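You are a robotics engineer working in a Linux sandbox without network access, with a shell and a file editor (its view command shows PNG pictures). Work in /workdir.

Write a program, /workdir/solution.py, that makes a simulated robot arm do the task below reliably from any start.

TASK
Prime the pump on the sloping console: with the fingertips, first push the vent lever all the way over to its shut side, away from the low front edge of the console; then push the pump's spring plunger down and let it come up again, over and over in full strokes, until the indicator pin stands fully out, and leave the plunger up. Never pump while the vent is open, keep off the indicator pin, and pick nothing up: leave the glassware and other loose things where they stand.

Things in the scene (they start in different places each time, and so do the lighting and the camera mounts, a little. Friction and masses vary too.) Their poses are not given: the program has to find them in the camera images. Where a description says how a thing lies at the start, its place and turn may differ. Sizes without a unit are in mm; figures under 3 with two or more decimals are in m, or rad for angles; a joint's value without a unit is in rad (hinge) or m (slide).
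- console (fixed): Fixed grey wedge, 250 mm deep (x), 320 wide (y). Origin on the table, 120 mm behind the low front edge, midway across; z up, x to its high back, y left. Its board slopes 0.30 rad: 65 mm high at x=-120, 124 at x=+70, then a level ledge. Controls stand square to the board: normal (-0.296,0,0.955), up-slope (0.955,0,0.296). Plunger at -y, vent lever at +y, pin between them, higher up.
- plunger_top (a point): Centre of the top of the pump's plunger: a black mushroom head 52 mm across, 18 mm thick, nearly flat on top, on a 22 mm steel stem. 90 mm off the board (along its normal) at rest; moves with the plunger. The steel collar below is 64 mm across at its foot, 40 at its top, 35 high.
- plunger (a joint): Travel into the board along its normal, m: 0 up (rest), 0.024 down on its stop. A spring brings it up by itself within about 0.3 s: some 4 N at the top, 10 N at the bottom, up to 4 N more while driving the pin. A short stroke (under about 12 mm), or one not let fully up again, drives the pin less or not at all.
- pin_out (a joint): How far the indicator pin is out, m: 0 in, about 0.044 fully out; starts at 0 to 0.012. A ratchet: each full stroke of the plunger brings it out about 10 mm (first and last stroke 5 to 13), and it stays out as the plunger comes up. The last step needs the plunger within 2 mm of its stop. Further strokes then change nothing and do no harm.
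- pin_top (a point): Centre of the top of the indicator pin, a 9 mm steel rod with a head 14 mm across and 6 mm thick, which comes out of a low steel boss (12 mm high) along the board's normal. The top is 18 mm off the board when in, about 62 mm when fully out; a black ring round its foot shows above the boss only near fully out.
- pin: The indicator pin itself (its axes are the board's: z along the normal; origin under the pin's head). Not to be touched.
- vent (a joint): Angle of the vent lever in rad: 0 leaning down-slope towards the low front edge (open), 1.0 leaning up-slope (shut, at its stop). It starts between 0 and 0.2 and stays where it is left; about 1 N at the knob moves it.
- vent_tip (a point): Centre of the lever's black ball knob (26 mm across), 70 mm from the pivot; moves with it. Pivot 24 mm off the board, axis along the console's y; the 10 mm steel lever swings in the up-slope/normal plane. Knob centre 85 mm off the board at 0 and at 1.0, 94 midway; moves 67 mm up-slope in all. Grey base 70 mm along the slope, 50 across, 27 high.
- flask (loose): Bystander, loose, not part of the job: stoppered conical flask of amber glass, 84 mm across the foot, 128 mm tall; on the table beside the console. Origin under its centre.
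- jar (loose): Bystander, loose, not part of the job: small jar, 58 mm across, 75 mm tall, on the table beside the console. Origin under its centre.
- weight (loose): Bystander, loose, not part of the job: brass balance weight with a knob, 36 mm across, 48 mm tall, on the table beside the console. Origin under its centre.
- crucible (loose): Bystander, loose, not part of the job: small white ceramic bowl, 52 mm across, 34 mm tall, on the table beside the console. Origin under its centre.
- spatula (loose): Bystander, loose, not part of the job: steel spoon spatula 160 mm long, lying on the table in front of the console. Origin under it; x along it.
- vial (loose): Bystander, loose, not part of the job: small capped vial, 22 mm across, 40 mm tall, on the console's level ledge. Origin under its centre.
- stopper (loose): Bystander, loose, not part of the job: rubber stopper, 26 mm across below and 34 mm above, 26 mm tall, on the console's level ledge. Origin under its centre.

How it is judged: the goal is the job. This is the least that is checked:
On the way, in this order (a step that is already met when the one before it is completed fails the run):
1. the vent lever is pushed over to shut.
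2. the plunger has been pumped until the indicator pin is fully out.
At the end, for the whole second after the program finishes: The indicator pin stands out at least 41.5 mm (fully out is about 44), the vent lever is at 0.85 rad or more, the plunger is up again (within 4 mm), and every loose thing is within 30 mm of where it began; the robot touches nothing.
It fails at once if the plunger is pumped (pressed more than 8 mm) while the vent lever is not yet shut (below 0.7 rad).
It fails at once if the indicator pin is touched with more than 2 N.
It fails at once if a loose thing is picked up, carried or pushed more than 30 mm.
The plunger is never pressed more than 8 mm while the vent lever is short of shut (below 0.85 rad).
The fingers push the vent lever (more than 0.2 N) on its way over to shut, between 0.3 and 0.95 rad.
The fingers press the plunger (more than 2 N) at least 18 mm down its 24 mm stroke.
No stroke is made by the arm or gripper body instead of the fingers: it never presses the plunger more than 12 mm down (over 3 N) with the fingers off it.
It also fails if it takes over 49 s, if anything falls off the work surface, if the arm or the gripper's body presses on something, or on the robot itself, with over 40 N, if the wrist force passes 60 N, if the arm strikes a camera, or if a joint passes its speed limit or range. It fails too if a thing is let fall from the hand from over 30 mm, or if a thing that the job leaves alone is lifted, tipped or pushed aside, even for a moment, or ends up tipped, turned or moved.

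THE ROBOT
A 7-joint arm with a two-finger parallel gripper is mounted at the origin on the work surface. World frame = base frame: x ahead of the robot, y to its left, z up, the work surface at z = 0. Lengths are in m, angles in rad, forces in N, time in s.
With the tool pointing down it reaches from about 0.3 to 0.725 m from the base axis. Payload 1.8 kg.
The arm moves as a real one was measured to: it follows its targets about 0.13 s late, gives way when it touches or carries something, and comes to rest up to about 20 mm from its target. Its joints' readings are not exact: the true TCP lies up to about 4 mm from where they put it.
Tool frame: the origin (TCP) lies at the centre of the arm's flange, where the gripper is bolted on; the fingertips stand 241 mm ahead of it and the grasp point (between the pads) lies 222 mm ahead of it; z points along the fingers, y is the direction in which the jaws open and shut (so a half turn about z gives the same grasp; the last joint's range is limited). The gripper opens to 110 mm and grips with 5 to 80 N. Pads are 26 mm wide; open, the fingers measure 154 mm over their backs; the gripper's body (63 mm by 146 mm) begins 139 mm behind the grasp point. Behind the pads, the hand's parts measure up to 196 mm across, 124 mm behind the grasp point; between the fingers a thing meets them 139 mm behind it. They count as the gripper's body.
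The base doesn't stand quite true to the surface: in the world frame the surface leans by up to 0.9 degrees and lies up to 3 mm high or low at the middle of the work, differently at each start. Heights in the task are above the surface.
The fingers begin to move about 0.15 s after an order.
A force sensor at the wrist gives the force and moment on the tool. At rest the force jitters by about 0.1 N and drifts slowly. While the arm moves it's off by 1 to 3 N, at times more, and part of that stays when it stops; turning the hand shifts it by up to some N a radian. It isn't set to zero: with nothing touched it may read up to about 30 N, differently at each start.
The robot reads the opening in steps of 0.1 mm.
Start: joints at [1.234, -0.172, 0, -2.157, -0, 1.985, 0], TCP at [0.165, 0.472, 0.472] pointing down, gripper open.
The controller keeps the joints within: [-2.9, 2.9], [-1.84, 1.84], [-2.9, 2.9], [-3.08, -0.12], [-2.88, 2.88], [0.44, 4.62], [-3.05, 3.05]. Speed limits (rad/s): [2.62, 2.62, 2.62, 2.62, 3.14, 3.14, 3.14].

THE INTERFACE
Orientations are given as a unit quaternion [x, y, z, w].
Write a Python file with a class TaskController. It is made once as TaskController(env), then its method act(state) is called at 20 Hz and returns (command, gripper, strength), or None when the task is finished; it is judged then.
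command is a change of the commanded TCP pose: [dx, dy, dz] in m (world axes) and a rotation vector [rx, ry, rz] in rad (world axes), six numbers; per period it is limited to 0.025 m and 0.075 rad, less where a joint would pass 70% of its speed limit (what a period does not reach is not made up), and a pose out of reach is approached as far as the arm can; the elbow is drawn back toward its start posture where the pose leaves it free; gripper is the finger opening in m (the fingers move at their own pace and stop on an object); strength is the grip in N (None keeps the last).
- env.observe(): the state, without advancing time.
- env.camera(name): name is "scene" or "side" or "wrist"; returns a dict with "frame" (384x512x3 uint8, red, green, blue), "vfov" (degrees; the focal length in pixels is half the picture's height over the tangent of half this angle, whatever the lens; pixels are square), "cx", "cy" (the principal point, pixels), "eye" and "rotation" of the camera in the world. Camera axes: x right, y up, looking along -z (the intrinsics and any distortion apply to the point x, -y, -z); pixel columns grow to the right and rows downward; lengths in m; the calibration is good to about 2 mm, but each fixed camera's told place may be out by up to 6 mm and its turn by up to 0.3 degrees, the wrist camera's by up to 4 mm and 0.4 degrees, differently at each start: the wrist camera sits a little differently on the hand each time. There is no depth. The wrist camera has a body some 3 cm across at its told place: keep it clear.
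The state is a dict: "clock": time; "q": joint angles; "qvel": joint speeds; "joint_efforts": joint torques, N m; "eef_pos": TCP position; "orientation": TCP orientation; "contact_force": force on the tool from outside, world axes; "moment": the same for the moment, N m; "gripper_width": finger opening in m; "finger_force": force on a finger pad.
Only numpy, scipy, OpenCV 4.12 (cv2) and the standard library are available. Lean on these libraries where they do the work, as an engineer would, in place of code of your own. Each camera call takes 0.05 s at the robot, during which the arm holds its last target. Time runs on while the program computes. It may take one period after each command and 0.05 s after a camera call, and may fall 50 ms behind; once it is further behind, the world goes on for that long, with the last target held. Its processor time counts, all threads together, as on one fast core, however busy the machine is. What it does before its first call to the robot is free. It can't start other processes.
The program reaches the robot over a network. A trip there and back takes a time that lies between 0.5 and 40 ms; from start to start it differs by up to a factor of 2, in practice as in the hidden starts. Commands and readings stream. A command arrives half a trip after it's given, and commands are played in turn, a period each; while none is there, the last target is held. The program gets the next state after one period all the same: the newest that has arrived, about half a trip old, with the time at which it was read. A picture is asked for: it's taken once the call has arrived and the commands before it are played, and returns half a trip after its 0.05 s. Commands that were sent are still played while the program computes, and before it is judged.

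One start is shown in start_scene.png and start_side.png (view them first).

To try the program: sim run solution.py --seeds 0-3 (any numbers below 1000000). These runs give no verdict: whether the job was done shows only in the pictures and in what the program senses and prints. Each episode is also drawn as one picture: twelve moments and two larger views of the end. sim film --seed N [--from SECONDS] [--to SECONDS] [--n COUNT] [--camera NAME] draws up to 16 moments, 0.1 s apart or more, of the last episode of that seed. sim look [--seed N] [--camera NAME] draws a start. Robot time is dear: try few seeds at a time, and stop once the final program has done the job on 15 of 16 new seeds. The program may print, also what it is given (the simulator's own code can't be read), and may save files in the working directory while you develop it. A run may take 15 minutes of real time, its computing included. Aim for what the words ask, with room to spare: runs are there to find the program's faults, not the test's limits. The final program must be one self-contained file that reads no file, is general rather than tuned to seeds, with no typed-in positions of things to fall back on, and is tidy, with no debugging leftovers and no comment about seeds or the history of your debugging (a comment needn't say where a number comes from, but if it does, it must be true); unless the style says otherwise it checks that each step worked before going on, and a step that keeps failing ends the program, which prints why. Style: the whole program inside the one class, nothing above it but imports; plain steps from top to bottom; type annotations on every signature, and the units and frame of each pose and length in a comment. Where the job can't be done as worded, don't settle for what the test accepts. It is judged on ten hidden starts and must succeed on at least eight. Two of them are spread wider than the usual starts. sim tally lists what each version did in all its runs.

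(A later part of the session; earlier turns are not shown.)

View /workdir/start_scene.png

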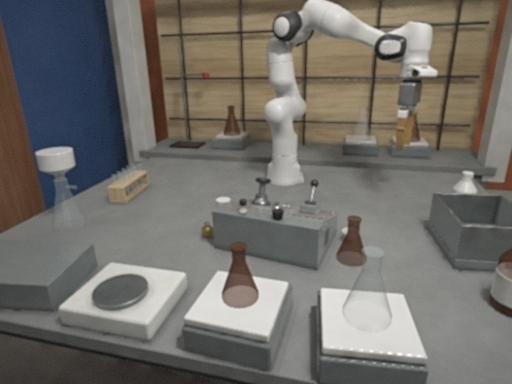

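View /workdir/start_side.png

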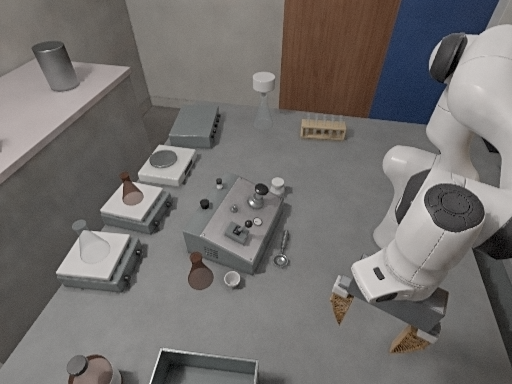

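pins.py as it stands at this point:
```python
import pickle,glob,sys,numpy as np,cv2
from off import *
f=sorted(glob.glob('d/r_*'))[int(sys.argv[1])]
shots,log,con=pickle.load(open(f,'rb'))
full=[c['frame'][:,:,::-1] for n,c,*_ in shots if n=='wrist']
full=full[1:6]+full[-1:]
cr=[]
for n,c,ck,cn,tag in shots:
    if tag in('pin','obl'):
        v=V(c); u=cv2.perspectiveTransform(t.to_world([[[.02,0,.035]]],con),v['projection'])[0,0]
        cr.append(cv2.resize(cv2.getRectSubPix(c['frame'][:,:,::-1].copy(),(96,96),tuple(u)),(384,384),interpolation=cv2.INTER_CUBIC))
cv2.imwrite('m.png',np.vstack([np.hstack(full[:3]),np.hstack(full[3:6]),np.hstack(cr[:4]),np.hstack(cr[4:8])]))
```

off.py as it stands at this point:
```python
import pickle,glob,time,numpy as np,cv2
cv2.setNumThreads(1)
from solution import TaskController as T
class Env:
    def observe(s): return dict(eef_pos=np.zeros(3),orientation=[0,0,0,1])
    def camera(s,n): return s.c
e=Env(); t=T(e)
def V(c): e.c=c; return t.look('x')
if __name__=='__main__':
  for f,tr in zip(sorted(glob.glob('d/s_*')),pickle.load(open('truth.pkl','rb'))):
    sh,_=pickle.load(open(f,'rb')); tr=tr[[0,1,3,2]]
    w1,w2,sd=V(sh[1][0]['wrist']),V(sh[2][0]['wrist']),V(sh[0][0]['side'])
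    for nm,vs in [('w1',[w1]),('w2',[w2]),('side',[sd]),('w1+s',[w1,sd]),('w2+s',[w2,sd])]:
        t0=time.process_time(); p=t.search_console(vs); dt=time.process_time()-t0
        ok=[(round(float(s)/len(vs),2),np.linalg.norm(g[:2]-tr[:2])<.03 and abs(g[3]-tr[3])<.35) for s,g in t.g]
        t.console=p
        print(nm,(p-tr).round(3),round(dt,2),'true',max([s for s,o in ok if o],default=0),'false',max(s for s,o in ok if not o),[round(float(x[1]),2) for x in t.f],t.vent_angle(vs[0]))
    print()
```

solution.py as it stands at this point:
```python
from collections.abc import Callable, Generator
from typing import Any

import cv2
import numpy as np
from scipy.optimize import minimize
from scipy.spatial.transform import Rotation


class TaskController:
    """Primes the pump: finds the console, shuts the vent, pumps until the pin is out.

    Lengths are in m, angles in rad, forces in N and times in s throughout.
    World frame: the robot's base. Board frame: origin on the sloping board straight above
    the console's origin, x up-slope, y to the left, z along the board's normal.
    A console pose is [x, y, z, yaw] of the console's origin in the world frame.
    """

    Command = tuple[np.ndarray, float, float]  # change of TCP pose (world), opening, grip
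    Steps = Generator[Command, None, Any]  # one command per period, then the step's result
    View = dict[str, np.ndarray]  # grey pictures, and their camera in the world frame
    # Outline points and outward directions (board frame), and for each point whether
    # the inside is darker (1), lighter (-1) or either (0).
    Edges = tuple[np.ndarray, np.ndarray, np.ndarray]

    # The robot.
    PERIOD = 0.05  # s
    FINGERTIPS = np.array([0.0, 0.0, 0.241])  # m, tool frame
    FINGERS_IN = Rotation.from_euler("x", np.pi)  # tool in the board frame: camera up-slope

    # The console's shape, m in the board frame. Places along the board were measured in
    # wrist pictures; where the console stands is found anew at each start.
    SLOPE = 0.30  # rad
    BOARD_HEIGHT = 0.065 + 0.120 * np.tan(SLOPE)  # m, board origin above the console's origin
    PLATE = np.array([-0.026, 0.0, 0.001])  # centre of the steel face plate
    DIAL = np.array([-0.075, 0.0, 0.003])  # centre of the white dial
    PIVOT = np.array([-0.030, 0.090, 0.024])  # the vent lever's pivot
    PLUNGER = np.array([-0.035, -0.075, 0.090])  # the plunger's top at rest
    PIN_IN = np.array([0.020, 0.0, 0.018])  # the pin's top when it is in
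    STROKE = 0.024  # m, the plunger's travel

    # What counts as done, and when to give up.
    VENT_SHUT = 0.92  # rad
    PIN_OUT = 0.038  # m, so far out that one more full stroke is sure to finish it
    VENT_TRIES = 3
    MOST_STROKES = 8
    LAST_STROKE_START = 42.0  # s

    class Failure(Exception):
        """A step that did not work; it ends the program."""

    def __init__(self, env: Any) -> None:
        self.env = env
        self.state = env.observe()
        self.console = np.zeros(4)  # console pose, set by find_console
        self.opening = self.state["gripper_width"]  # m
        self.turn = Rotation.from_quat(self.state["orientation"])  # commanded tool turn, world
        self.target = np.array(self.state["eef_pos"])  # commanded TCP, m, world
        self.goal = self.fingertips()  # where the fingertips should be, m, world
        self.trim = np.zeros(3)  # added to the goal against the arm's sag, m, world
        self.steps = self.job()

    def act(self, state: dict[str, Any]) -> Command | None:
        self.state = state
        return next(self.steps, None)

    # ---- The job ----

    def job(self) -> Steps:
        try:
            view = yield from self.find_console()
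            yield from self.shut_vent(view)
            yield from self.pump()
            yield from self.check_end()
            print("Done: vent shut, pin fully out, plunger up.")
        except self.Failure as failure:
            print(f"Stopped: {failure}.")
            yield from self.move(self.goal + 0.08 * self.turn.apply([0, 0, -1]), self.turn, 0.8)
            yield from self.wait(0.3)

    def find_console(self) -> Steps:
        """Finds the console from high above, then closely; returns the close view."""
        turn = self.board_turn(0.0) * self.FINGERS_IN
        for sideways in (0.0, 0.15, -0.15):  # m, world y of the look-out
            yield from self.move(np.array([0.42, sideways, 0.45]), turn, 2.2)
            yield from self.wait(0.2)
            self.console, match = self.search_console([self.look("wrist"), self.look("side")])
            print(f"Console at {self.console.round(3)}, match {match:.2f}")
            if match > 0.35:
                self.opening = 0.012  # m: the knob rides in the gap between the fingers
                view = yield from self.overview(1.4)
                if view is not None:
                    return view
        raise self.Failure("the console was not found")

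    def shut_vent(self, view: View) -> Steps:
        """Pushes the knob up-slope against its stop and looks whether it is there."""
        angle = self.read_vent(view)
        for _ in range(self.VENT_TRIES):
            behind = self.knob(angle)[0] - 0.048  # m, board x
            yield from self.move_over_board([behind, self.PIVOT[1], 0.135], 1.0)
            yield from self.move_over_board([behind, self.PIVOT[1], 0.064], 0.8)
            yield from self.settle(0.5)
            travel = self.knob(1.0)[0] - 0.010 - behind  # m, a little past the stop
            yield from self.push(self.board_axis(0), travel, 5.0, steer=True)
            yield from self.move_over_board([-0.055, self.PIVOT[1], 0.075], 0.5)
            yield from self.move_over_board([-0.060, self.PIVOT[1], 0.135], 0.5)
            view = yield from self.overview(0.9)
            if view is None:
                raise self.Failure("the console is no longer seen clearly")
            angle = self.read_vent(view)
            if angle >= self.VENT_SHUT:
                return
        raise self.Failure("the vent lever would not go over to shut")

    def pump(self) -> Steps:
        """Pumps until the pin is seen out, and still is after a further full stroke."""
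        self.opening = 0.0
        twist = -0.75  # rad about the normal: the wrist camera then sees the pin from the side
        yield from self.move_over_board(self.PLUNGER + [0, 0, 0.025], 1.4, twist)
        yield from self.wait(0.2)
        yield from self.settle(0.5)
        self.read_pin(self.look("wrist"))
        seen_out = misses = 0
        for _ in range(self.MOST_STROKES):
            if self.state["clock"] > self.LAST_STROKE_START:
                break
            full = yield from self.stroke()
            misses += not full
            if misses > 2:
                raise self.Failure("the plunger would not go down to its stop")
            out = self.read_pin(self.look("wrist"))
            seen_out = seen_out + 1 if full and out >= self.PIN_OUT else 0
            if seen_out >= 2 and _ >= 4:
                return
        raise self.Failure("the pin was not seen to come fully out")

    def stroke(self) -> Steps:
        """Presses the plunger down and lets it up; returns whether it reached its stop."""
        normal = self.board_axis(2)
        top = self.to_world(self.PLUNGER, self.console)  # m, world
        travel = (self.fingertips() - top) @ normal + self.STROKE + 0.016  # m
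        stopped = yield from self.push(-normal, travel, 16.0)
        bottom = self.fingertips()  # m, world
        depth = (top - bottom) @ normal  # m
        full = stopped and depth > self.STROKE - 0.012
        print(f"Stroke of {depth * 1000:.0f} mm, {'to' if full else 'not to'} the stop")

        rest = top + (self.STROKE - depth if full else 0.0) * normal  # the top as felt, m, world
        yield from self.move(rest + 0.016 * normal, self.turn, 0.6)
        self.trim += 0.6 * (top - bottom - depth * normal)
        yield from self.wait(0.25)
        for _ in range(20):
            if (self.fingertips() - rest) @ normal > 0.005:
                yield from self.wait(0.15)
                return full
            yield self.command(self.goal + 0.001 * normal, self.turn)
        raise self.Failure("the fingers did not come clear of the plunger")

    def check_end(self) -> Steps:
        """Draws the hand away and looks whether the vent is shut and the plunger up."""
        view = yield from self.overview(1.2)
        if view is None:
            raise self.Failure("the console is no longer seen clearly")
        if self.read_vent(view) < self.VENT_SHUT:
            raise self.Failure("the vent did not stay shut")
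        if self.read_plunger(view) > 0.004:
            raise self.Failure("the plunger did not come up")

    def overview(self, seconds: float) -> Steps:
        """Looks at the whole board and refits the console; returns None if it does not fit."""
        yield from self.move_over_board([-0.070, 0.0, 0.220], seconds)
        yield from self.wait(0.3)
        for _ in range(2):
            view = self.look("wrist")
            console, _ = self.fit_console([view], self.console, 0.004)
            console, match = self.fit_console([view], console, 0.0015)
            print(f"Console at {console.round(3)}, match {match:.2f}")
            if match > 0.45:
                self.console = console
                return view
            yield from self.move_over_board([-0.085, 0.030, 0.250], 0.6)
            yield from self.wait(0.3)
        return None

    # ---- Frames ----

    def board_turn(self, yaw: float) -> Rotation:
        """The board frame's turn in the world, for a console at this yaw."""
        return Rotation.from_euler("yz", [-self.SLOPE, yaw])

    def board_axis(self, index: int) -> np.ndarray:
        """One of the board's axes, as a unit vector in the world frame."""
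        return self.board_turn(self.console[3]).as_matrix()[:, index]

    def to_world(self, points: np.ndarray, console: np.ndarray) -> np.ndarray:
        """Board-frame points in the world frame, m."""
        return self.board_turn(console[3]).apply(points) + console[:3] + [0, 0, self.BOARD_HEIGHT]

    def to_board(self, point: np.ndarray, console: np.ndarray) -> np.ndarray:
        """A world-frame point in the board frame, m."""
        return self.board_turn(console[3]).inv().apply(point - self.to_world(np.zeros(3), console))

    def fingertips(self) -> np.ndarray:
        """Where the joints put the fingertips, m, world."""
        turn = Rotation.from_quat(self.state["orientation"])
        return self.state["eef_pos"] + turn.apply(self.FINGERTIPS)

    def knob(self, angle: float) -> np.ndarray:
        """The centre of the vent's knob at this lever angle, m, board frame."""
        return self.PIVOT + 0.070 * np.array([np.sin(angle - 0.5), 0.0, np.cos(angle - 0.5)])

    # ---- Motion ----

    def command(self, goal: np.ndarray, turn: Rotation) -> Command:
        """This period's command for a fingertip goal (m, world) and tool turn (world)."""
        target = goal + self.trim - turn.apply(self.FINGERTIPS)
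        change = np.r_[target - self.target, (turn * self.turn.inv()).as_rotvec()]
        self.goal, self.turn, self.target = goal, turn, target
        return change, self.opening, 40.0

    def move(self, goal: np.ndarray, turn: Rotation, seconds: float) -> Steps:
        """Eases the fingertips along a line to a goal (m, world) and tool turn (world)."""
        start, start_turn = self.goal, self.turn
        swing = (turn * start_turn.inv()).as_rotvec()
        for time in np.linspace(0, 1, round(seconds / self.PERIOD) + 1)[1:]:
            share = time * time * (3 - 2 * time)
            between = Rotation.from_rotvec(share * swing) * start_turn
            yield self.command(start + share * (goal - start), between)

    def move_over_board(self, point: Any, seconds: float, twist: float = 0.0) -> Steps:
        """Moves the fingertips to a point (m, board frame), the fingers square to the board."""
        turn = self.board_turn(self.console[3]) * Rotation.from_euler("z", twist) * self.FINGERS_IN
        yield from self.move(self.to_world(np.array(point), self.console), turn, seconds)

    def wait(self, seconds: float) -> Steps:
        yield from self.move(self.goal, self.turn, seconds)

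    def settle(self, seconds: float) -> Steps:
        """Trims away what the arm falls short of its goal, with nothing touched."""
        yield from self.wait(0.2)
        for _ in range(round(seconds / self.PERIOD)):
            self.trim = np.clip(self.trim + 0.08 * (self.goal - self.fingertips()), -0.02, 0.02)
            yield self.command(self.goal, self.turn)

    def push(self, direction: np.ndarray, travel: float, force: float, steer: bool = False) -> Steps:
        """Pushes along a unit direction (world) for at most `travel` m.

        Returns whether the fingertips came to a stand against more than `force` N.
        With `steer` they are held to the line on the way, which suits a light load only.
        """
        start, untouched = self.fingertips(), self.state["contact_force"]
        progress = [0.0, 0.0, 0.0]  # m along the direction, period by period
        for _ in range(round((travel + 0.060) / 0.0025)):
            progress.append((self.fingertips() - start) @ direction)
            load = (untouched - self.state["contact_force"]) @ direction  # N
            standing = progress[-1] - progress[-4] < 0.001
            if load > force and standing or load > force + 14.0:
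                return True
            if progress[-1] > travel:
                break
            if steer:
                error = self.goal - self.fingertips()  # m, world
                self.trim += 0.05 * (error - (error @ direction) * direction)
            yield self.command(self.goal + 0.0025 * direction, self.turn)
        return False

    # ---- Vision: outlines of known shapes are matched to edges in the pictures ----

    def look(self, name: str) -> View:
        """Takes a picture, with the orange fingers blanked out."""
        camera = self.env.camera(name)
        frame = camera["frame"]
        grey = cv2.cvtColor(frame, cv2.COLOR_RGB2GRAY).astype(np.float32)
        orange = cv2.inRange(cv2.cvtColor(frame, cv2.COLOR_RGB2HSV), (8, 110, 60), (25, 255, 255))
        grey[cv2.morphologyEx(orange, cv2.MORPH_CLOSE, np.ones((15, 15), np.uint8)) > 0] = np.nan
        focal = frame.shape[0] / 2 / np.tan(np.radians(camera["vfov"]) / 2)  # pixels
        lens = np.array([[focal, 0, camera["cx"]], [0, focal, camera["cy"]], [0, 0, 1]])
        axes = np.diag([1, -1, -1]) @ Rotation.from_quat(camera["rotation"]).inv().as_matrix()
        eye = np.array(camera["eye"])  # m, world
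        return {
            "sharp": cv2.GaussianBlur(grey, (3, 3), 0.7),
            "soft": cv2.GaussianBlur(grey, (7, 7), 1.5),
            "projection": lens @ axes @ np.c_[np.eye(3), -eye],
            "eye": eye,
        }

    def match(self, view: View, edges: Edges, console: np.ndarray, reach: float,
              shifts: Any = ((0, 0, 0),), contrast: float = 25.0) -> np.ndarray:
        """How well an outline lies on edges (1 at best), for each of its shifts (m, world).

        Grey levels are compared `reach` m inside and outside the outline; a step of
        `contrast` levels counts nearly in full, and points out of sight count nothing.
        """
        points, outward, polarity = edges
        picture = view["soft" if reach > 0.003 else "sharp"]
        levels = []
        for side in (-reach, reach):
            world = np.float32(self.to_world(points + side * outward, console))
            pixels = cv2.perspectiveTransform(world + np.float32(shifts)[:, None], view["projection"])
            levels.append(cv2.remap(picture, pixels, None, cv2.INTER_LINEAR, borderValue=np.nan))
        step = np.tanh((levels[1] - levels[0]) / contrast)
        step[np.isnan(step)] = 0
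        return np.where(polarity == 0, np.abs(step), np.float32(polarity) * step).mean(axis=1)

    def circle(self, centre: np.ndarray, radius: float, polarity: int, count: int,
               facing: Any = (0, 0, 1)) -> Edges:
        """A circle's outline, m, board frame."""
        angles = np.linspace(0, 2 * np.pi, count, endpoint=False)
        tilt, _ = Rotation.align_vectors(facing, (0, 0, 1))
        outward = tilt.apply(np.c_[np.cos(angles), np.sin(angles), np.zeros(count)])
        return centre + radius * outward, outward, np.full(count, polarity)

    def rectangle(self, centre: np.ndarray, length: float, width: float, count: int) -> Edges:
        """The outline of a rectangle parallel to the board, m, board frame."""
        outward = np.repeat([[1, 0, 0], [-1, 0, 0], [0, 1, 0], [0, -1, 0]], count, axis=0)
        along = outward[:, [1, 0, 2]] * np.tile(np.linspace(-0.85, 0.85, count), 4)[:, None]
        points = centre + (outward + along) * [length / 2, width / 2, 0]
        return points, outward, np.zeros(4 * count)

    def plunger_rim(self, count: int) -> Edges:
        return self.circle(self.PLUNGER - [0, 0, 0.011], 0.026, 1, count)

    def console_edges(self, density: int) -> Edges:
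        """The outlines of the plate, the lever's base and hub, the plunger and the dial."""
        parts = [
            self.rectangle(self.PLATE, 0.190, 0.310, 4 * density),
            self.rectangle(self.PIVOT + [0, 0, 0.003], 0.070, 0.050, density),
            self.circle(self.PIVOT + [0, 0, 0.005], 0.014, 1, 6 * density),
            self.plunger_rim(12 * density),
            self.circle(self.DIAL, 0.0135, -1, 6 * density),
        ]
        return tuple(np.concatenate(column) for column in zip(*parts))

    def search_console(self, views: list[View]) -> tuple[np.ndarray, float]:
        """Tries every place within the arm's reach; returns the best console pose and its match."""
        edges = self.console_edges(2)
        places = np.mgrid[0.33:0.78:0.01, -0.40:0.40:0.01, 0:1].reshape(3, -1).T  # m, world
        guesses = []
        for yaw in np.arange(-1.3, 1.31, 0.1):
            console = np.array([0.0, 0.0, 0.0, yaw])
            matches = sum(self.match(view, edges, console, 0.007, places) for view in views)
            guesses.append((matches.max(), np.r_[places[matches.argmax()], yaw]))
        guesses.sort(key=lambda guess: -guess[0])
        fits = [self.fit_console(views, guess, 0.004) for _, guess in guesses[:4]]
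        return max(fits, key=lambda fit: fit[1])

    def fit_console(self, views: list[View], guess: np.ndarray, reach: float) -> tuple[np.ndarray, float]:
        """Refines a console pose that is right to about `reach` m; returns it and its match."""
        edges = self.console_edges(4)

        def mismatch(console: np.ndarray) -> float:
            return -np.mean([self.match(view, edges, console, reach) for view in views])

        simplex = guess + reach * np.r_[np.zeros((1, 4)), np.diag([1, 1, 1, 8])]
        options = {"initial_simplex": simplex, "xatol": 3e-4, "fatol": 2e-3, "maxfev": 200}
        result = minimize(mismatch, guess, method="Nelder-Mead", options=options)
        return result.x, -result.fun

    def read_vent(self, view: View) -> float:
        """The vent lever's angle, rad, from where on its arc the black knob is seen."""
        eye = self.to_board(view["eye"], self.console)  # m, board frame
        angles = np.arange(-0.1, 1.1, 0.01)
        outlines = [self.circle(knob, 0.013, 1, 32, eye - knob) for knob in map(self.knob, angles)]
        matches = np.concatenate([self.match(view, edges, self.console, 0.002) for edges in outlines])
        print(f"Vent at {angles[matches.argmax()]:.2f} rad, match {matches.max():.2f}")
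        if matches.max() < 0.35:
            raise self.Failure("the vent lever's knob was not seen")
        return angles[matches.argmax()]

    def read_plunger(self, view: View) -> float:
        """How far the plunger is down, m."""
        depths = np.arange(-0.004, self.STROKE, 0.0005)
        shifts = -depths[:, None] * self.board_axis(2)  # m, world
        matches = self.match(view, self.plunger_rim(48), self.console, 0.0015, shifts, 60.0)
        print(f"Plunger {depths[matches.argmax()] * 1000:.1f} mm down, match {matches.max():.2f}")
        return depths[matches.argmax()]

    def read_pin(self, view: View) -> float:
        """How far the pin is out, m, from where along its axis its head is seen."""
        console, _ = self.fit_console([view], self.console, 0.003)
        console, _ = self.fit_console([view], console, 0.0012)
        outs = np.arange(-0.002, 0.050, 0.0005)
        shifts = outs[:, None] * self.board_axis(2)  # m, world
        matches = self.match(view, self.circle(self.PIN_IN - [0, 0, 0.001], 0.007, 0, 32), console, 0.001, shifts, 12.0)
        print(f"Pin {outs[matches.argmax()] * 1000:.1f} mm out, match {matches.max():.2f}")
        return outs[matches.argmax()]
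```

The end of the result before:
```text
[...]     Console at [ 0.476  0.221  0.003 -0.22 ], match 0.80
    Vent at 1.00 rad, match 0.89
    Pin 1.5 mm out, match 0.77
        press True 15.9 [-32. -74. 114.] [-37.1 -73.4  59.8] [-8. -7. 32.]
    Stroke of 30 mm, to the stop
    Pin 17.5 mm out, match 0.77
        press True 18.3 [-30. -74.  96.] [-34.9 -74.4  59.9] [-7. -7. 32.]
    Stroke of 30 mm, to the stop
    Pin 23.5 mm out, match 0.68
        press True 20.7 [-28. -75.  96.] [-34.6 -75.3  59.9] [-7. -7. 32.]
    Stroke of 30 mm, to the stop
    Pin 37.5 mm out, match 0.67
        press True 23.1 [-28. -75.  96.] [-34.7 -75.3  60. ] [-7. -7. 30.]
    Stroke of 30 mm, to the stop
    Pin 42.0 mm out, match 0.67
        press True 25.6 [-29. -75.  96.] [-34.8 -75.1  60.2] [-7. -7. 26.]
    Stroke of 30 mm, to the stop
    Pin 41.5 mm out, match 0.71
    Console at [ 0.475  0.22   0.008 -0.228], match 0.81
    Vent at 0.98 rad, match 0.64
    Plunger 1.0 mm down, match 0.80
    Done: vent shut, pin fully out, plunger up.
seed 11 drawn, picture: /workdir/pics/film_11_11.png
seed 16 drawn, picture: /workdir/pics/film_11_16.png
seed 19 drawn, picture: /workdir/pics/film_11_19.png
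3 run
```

```bash
cd /workdir; cat > pins.py <<'E'
import pickle,glob,sys,numpy as np,cv2
from off import *
rows=[];full=[]
for f in sorted(glob.glob('d/r_*_*'))[int(sys.argv[1]):int(sys.argv[2])]:
    shots,log,con=pickle.load(open(f,'rb')); cr=[]
    for n,c,ck,cn,tag in shots:
        if tag=='pin':
            v=V(c); t.console=cn; k,_=t.fit_console([v],cn,.003); k,_=t.fit_console([v],k,.0012)
            pr=lambda P:cv2.perspectiveTransform(t.to_world(np.array(P),k)[None],v['projection'])[0]
            u=pr([[.02,0,.033]])[0]
            im=cv2.resize(cv2.getRectSubPix(c['frame'][:,:,::-1].copy(),(64,64),tuple(u)),(320,320),interpolation=cv2.INTER_CUBIC)
            for P,col in [(t.circle(np.array([.02,0,0.001]),.016,0,16)[0],(0,0,255)),(t.circle(np.array([.02,0,.062]),.007,0,10)[0],(0,160,0))]:
                for q in pr(P): cv2.circle(im,tuple(np.round((q-u+32)*5).astype(int)),1,col,-1)
            cr.append(im); last=c['frame'][:,:,::-1]
    rows.append(np.hstack([cv2.resize(last,(427,320))]+cr[:5]))
cv2.imwrite('m.png',np.vstack(rows))
E
python3 pins.py 0 3
```

View /workdir/m.png

```text
Traceback (most recent call last):
  File "/workdir/pins.py", line 2, in <module>
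    from off import *
  File "/workdir/off.py", line 7, in <module>
    e=Env(); t=T(e)
               ~^^^
  File "/workdir/solution.py", line 56, in __init__
    self.opening = self.state["gripper_width"]  # m
                   ~~~~~~~~~~^^^^^^^^^^^^^^^^^
KeyError: 'gripper_width'
```

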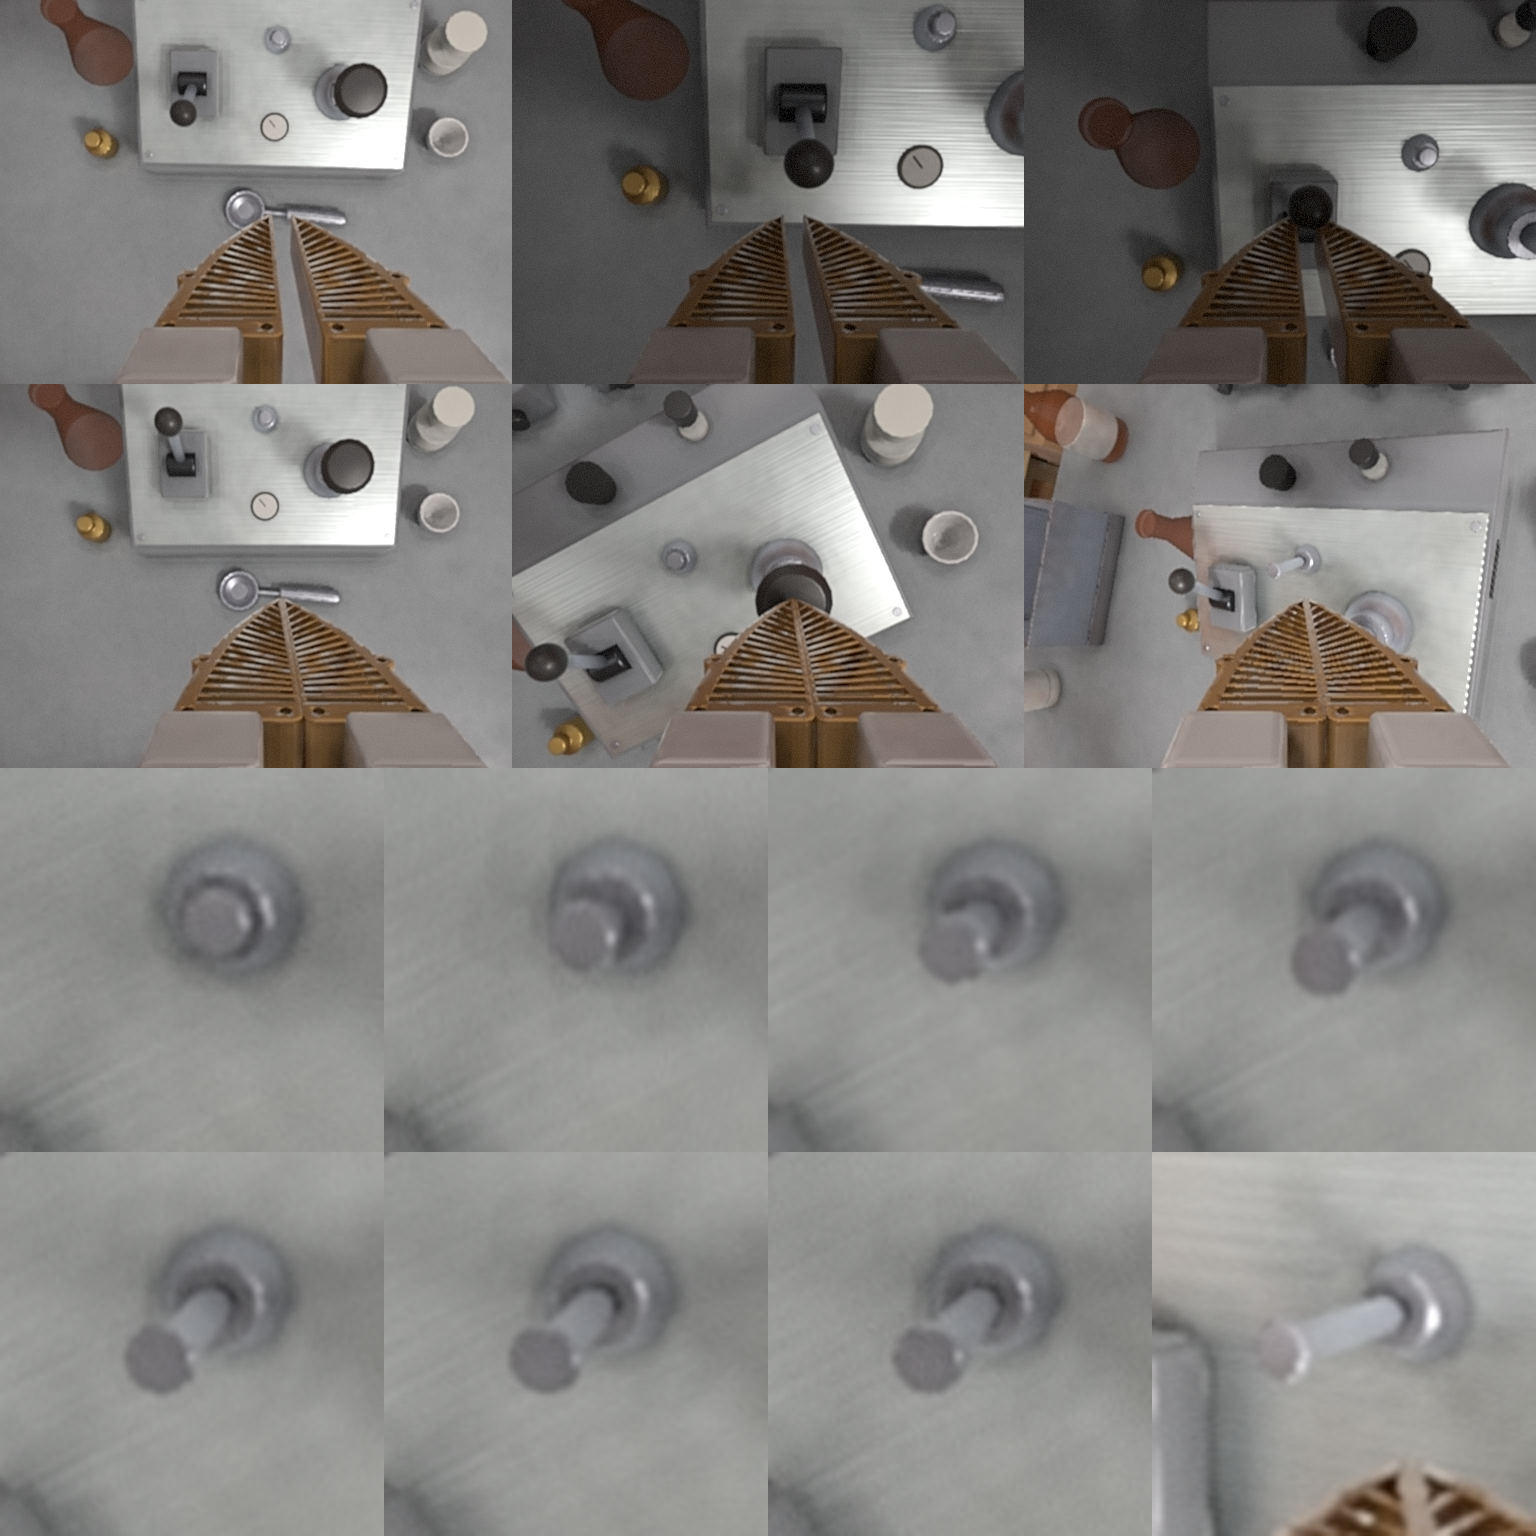

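```bash
cd /workdir; sed -i 's/orientation=\[0,0,0,1\])/orientation=[0,0,0,1],gripper_width=.1)/' off.py; python3 pins.py 0 3
```

View /workdir/m.png

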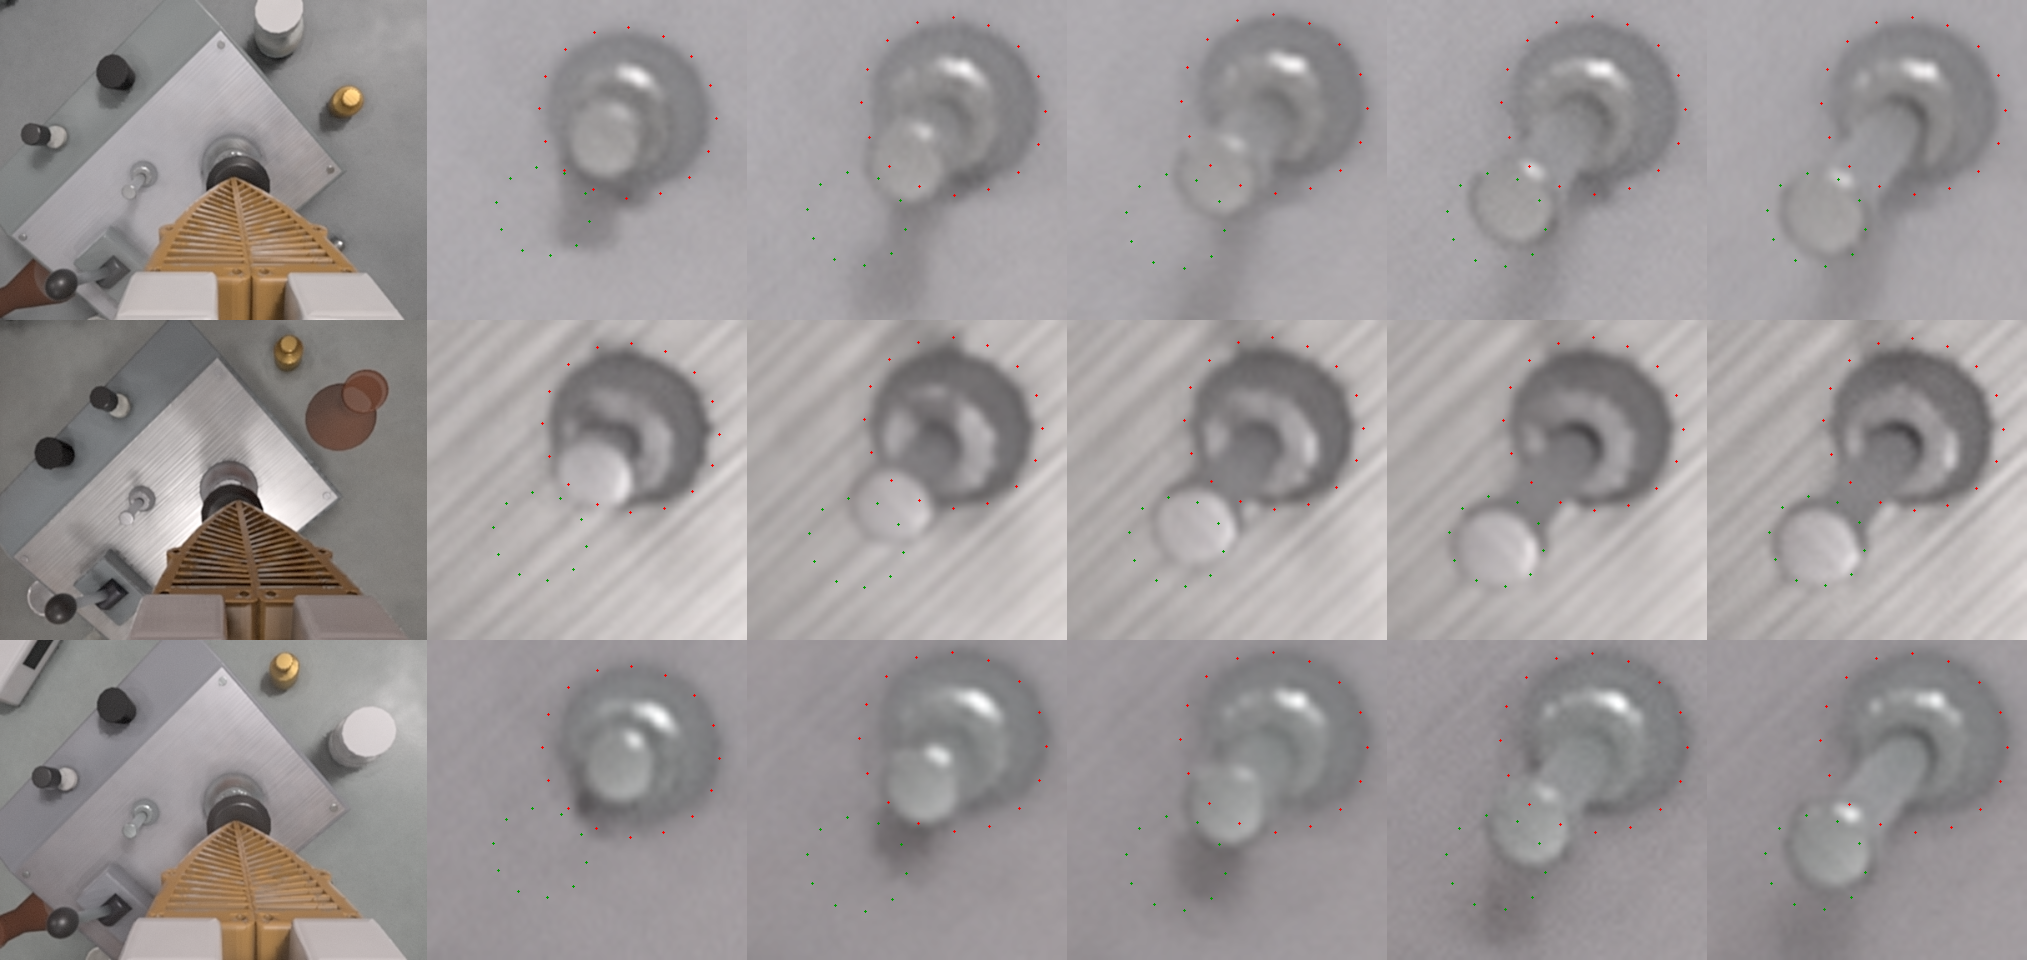

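```bash
cd /workdir; cat > pin2.py <<'E'
import pickle,glob,sys,numpy as np,cv2
from off import *
def rnd(v,k,c,r,pol,shifts,reach,con,tw):
    P,o,p=t.circle(np.array(c),r,pol,40); sh=t.board_turn(k[3]).apply(shifts)
    return t.match(v,(P,o,p),k,reach,sh,con)-tw*t.match(v,(P,np.cross(o,[0,0,1]),0*p),k,reach,sh,con)
for f in sorted(glob.glob('d/r_*')):
    shots,log,con=pickle.load(open(f,'rb')); res={}
    for n,c,ck,cn,tag in shots:
        if tag!='pin': continue
        v=V(c); k=cn.copy()
        g=np.mgrid[-.008:.0081:.0004,-.008:.0081:.0004,0:1].reshape(3,-1).T
        m=rnd(v,k,[.02,0,.002],.0148,1,g,.0012,20,.5); k[:3]+=t.board_turn(k[3]).apply(g[m.argmax()])
        res.setdefault('boss',[]).append('%.1f,%.1f(%.2f)'%(*(g[m.argmax()][:2]*1e3),m.max()))
        g=np.mgrid[-1:2,-1:2,-4:100].reshape(3,-1).T*.0005
        for r,pol,reach,cc,tw in [(.0065,0,.001,12,1),(.007,0,.001,12,1),(.0065,0,.0008,6,1),(.0063,-1,.0008,8,1),(.0065,0,.001,8,.6)]:
            m=rnd(v,k,[.02,0,.0175],r,pol,g,reach,cc,tw); h=g[m.argmax(),2]
            res.setdefault((r,pol,reach,cc,tw),[]).append('%4.1f(%.2f/%.2f)'%(h*1e3,m.max(),m[abs(g[:,2]-h)>.006].max()))
    print(f)
    for a,b in res.items(): print('  ',str(a).ljust(28),*b)
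E
python3 pin2.py
```

```text
d/r_1799223902001066887.pkl
   boss                         2.8,-2.0(0.48) 2.8,-2.8(0.44) 2.8,-2.8(0.35) 2.8,-2.8(0.32) 3.2,-3.6(0.35) 3.2,-4.4(0.33) 3.6,-4.4(0.33)
   (0.0065, 0, 0.001, 12, 1)    -1.5(0.65/0.30) 15.5(0.49/0.36) 27.0(0.46/0.30) 35.5(0.55/0.41) 48.0(0.59/0.31) 48.5(0.68/0.35) 49.5(0.64/0.30)
   (0.007, 0, 0.001, 12, 1)     -1.5(0.57/0.28) 17.5(0.54/0.46) 28.0(0.46/0.45) 35.0(0.52/0.32) 47.5(0.59/0.32) 49.5(0.63/0.36) 49.5(0.63/0.33)
   (0.0065, 0, 0.0008, 6, 1)    -1.5(0.59/0.33) 15.5(0.48/0.35) 27.5(0.42/0.32) 35.0(0.49/0.40) 49.0(0.50/0.32) 48.5(0.61/0.36) 49.0(0.55/0.30)
   (0.0063, -1, 0.0008, 8, 1)   -1.0(0.62/-0.15)  8.5(0.26/-0.02) 14.0(0.11/-0.01)  8.0(-0.06/-0.14) 12.5(-0.08/-0.15) 13.5(-0.21/-0.25) 30.0(-0.18/-0.27)
   (0.0065, 0, 0.001, 8, 0.6)   -1.5(0.76/0.48) 15.5(0.64/0.50) 22.5(0.61/0.61) 34.0(0.66/0.62) 48.5(0.70/0.51) 48.5(0.75/0.53) 49.5(0.73/0.51)
d/r_1799224070_0.475_0.220.pkl
   boss                         3.6,-0.4(0.62) 4.0,-1.6(0.58) 4.4,-1.2(0.60) 4.0,-1.6(0.61) 4.0,-1.6(0.61) 4.0,-1.6(0.62)
   (0.0065, 0, 0.001, 12, 1)     1.0(0.62/0.31) 17.5(0.46/0.36) 28.5(0.42/0.28) 37.5(0.41/0.35) 42.0(0.45/0.34) 42.5(0.54/0.36)
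   (0.007, 0, 0.001, 12, 1)     -1.0(0.56/0.43) 18.5(0.49/0.33) 28.0(0.40/0.27) 35.5(0.41/0.36) 41.0(0.45/0.33) 41.5(0.46/0.35)
   (0.0065, 0, 0.0008, 6, 1)     0.0(0.56/0.33) 18.0(0.44/0.39) 30.0(0.42/0.29) 37.5(0.41/0.36) 44.0(0.45/0.35) 42.5(0.56/0.37)
   (0.0063, -1, 0.0008, 8, 1)    2.5(0.59/-0.15) 15.0(0.46/0.20) 24.0(0.22/-0.03) 14.5(0.13/0.12) 40.0(0.13/0.06) 38.0(0.10/0.09)
   (0.0065, 0, 0.001, 8, 0.6)    0.0(0.73/0.54) 17.5(0.62/0.55) 29.5(0.58/0.46) 38.0(0.59/0.51) 42.5(0.61/0.50) 42.5(0.69/0.50)
d/r_1799224073_0.571_-0.116.pkl
   boss                         -0.8,4.4(0.57) -1.2,3.2(0.74) -1.2,4.4(0.74) -2.0,3.6(0.73) -1.2,3.2(0.73) -0.4,4.4(0.72)
   (0.0065, 0, 0.001, 12, 1)    10.0(0.41/0.29) 28.5(0.43/0.25) 32.0(0.38/0.31) 48.0(0.37/0.36) 47.0(0.43/0.43) 43.0(0.35/0.33)
   (0.007, 0, 0.001, 12, 1)     12.0(0.35/0.27) 27.5(0.39/0.21) 33.0(0.40/0.25) 40.0(0.39/0.36) 41.0(0.38/0.36) -1.5(0.33/0.31)
   (0.0065, 0, 0.0008, 6, 1)    13.0(0.35/0.30) 29.5(0.41/0.24) 32.5(0.40/0.25) 46.5(0.36/0.34) -1.5(0.39/0.38) 44.0(0.31/0.28)
   (0.0063, -1, 0.0008, 8, 1)    9.0(0.37/0.12) 23.0(0.36/-0.16) 32.0(0.52/-0.30) 45.5(0.35/-0.34) 44.5(0.32/-0.59) 43.0(-0.15/-0.56)
   (0.0065, 0, 0.001, 8, 0.6)    7.5(0.56/0.51) 28.5(0.59/0.48) 33.5(0.58/0.45) 40.0(0.54/0.54) 47.0(0.60/0.58) 44.0(0.55/0.47)
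d/r_1799224076_0.549_-0.121.pkl
   boss                         2.4,-2.4(0.55) 2.8,-3.2(0.43) 2.4,-3.2(0.46) 2.8,-3.6(0.52) 2.4,-3.2(0.48) 2.8,-3.2(0.46) 2.8,-3.2(0.49) 2.8,-3.2(0.49) 2.8,-3.2(0.48)
   (0.0065, 0, 0.001, 12, 1)    -2.0(0.54/0.25) 12.0(0.50/0.42) 23.0(0.46/0.26) 34.0(0.45/0.35) -1.5(0.42/0.38)  0.0(0.39/0.38) 45.5(0.40/0.38) -0.5(0.42/0.36) 45.5(0.42/0.42)
   (0.007, 0, 0.001, 12, 1)     -1.0(0.45/0.28) 11.0(0.49/0.37) 22.5(0.47/0.22) 33.5(0.42/0.38) 41.0(0.38/0.38) 43.0(0.37/0.33) 42.0(0.44/0.37) 42.0(0.41/0.38) 44.5(0.43/0.37)
   (0.0065, 0, 0.0008, 6, 1)    -1.5(0.48/0.23) 14.5(0.46/0.34) 22.5(0.42/0.31) 35.5(0.43/0.40) -0.5(0.44/0.38) -0.5(0.42/0.34)  0.0(0.39/0.39) -1.0(0.43/0.33)  0.0(0.42/0.40)
   (0.0063, -1, 0.0008, 8, 1)   -1.5(0.54/0.04) 12.5(0.48/0.09) 21.5(0.42/-0.03) 31.5(0.36/0.06) 40.0(0.30/0.00) 41.0(0.17/0.02) 41.0(0.21/0.04) 42.5(0.25/-0.01) 41.5(0.33/0.04)
   (0.0065, 0, 0.001, 8, 0.6)   -2.0(0.68/0.45) 14.5(0.64/0.52) 23.0(0.61/0.46) 36.0(0.59/0.53) -1.5(0.56/0.54) -0.5(0.54/0.53) 45.5(0.58/0.54) -2.0(0.55/0.55) 45.0(0.58/0.55)
```

```bash
cd /workdir; python3 - <<'E'
s=open('solution.py').read()
def rep(a,b):
    global s
    assert s.count(a)==1,a
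    s=s.replace(a,b)
rep("from collections.abc import Callable, Generator","from collections.abc import Generator, Sequence")
i=s.index("    def read_pin(")
s=s[:i]+'''    def read_pin(self, view: View) -> float:
        """How far the pin is out, m; 0 unless its head is seen clear of the boss."""
        turn = self.board_turn(self.console[3])
        shifts = turn.apply(np.mgrid[-24:25, -24:25, 0:1].reshape(3, -1).T * 0.0004)  # m, world
        boss = self.circle(self.PIN_IN - [0, 0, 0.016], 0.0148, 1, 40)
        offset = shifts[self.roundness(view, boss, shifts).argmax()]  # this picture's error, m, world

        places = np.mgrid[-1:2, -1:2, 30:102].reshape(3, -1).T * 0.0005  # m, board, from PIN_IN
        head = self.circle(self.PIN_IN, 0.0068, 0, 40)
        matches = self.roundness(view, head, offset + turn.apply(places))
        out = places[matches.argmax(), 2] if matches.max() > 0.2 else 0.0
        print(f"Pin {out * 1000:.0f} mm out, match {matches.max():.2f}")
        return out

    def roundness(self, view: View, circle: Edges, shifts: np.ndarray) -> np.ndarray:
        """A faint circle's match for each shift (m, world), less the edges that cross it."""
        points, outward, polarity = circle
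        crossing = (points, np.cross(outward, (0, 0, 1)), 0 * polarity)
        along, across = (self.match(view, edges, self.console, 0.001, shifts, 12.0)
                         for edges in (circle, crossing))
        return along - across
'''
rep('''            return -np.mean([self.match(view, edges, console, reach) for view in views])
''','''            off_table = 0.015 * (console[2] / 0.005) ** 2  # it stands within some mm of z = 0
            return off_table - np.mean([self.match(view, edges, console, reach) for view in views])
''')
rep('''    PIN_OUT = 0.038  # m, so far out that one more full stroke is sure to finish it
    VENT_TRIES = 3
''','''    PIN_OUT = 0.037  # m, so far out that one more full stroke finishes it
    VENT_TRIES = 3
    FEWEST_STROKES = 5  # full ones, enough for a pin that starts fully in
''')
rep('''        self.read_pin(self.look("wrist"))
        seen_out = misses = 0
        for _ in range(self.MOST_STROKES):
            if self.state["clock"] > self.LAST_STROKE_START:
                break
            full = yield from self.stroke()
            misses += not full
            if misses > 2:
                raise self.Failure("the plunger would not go down to its stop")
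            out = self.read_pin(self.look("wrist"))
            seen_out = seen_out + 1 if full and out >= self.PIN_OUT else 0
            if seen_out >= 2 and _ >= 4:
                return
        raise''','''        strokes = misses = seen_out = 0
        while strokes < self.MOST_STROKES and self.state["clock"] < self.LAST_STROKE_START:
            full = yield from self.stroke()
            if not full:
                misses += 1
                if misses > 2:
                    raise self.Failure("the plunger would not go down to its stop")
                continue
            strokes += 1
            seen_out = seen_out + 1 if self.read_pin(self.look("wrist")) >= self.PIN_OUT else 0
            if seen_out >= 2 and strokes >= self.FEWEST_STROKES:
                return
        raise''')
rep("        yield from self.wait(0.2)\n        yield from self.settle(0.5)\n        strokes","        yield from self.settle(0.5)\n        strokes")
rep("self.STROKE + 0.016  # m","self.STROKE + 0.018  # m")
rep('''print(f"Stroke of {depth * 1000:.0f} mm, {'to' if full else 'not to'} the stop")''','''print(f"Pressed {depth * 1000:.0f} mm below the top as seen, stop {'met' if full else 'missed'}")''')
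rep("range(round((travel + 0.060) / 0.0025))","range(round((travel + 0.050) / 0.002))")
rep('''            yield self.command(self.goal + 0.0025 * direction, self.turn)
''','''            pace = 0.0025 if load < 9.0 else 0.0015  # m a period, slower towards a stop
            yield self.command(self.goal + pace * direction, self.turn)
''')
rep("point: Any, seconds","point: Sequence[float], seconds")
open('solution.py','w').write(s)
E
cat > re.py.txt <<'E'
import pickle,glob,sys,numpy as np,cv2,time
from off import *
for f in sorted(glob.glob('d/r_*')):
    shots,log,con=pickle.load(open(f,'rb')); print(f)
    for n,c,ck,cn,tag in shots[2:]:
        v=V(c); t.console=cn
        if tag=='pin': t.read_pin(v)
        elif tag=='' and len(f)>30:
            k,_=t.fit_console([v],cn,.004); k,m=t.fit_console([v],k,.0015); t.console=k; print(k.round(4),m); t.read_vent(v); t.read_plunger(v)
E
OMP_NUM_THREADS=1 python3 re.py.txt | paste -sd'|' | sed 's/|d\//\nd\//g; s/|\[/\n   [/g; s/Pin //g; s/ mm out, match//g'
```

```text
d/r_1799223902001066887.pkl|15 0.22|15 0.51|24 0.47|34 0.54|47 0.60|49 0.68|50 0.65
d/r_1799224070_0.475_0.220.pkl|0 0.10|16 0.47|25 0.41|38 0.40|42 0.45|40 0.50
d/r_1799224073_0.571_-0.116.pkl
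   [ 0.5704 -0.1148 -0.0032  0.6647] 0.8357117006864971|Vent at 0.17 rad, match 0.99|Plunger 0.0 mm down, match 0.80
   [ 5.703e-01 -1.153e-01 -6.000e-04  6.629e-01] 0.8257069904558281|Vent at 0.98 rad, match 0.98|Plunger -1.0 mm down, match 0.81|15 0.21|27 0.42|34 0.41|46 0.38|40 0.41|44 0.33
   [ 0.5714 -0.116  -0.0024  0.6639] 0.8391871336338448|Vent at 0.98 rad, match 0.93|Plunger 0.5 mm down, match 0.79
d/r_1799224076_0.549_-0.121.pkl
   [ 0.5494 -0.1237  0.0029 -0.1814] 0.7688672028553628|Vent at 0.18 rad, match 0.95|Plunger -0.5 mm down, match 0.78
   [ 0.5497 -0.1237  0.0032 -0.18  ] 0.7651039392116868|Vent at 1.00 rad, match 0.98|Plunger -1.0 mm down, match 0.78|0 0.11|15 0.45|24 0.48|36 0.44|40 0.39|41 0.37|43 0.43|44 0.40|44 0.43
   [ 0.5498 -0.1236  0.0035 -0.1792] 0.7660128304201089|Vent at 1.01 rad, match 0.99|Plunger -1.0 mm down, match 0.78
```

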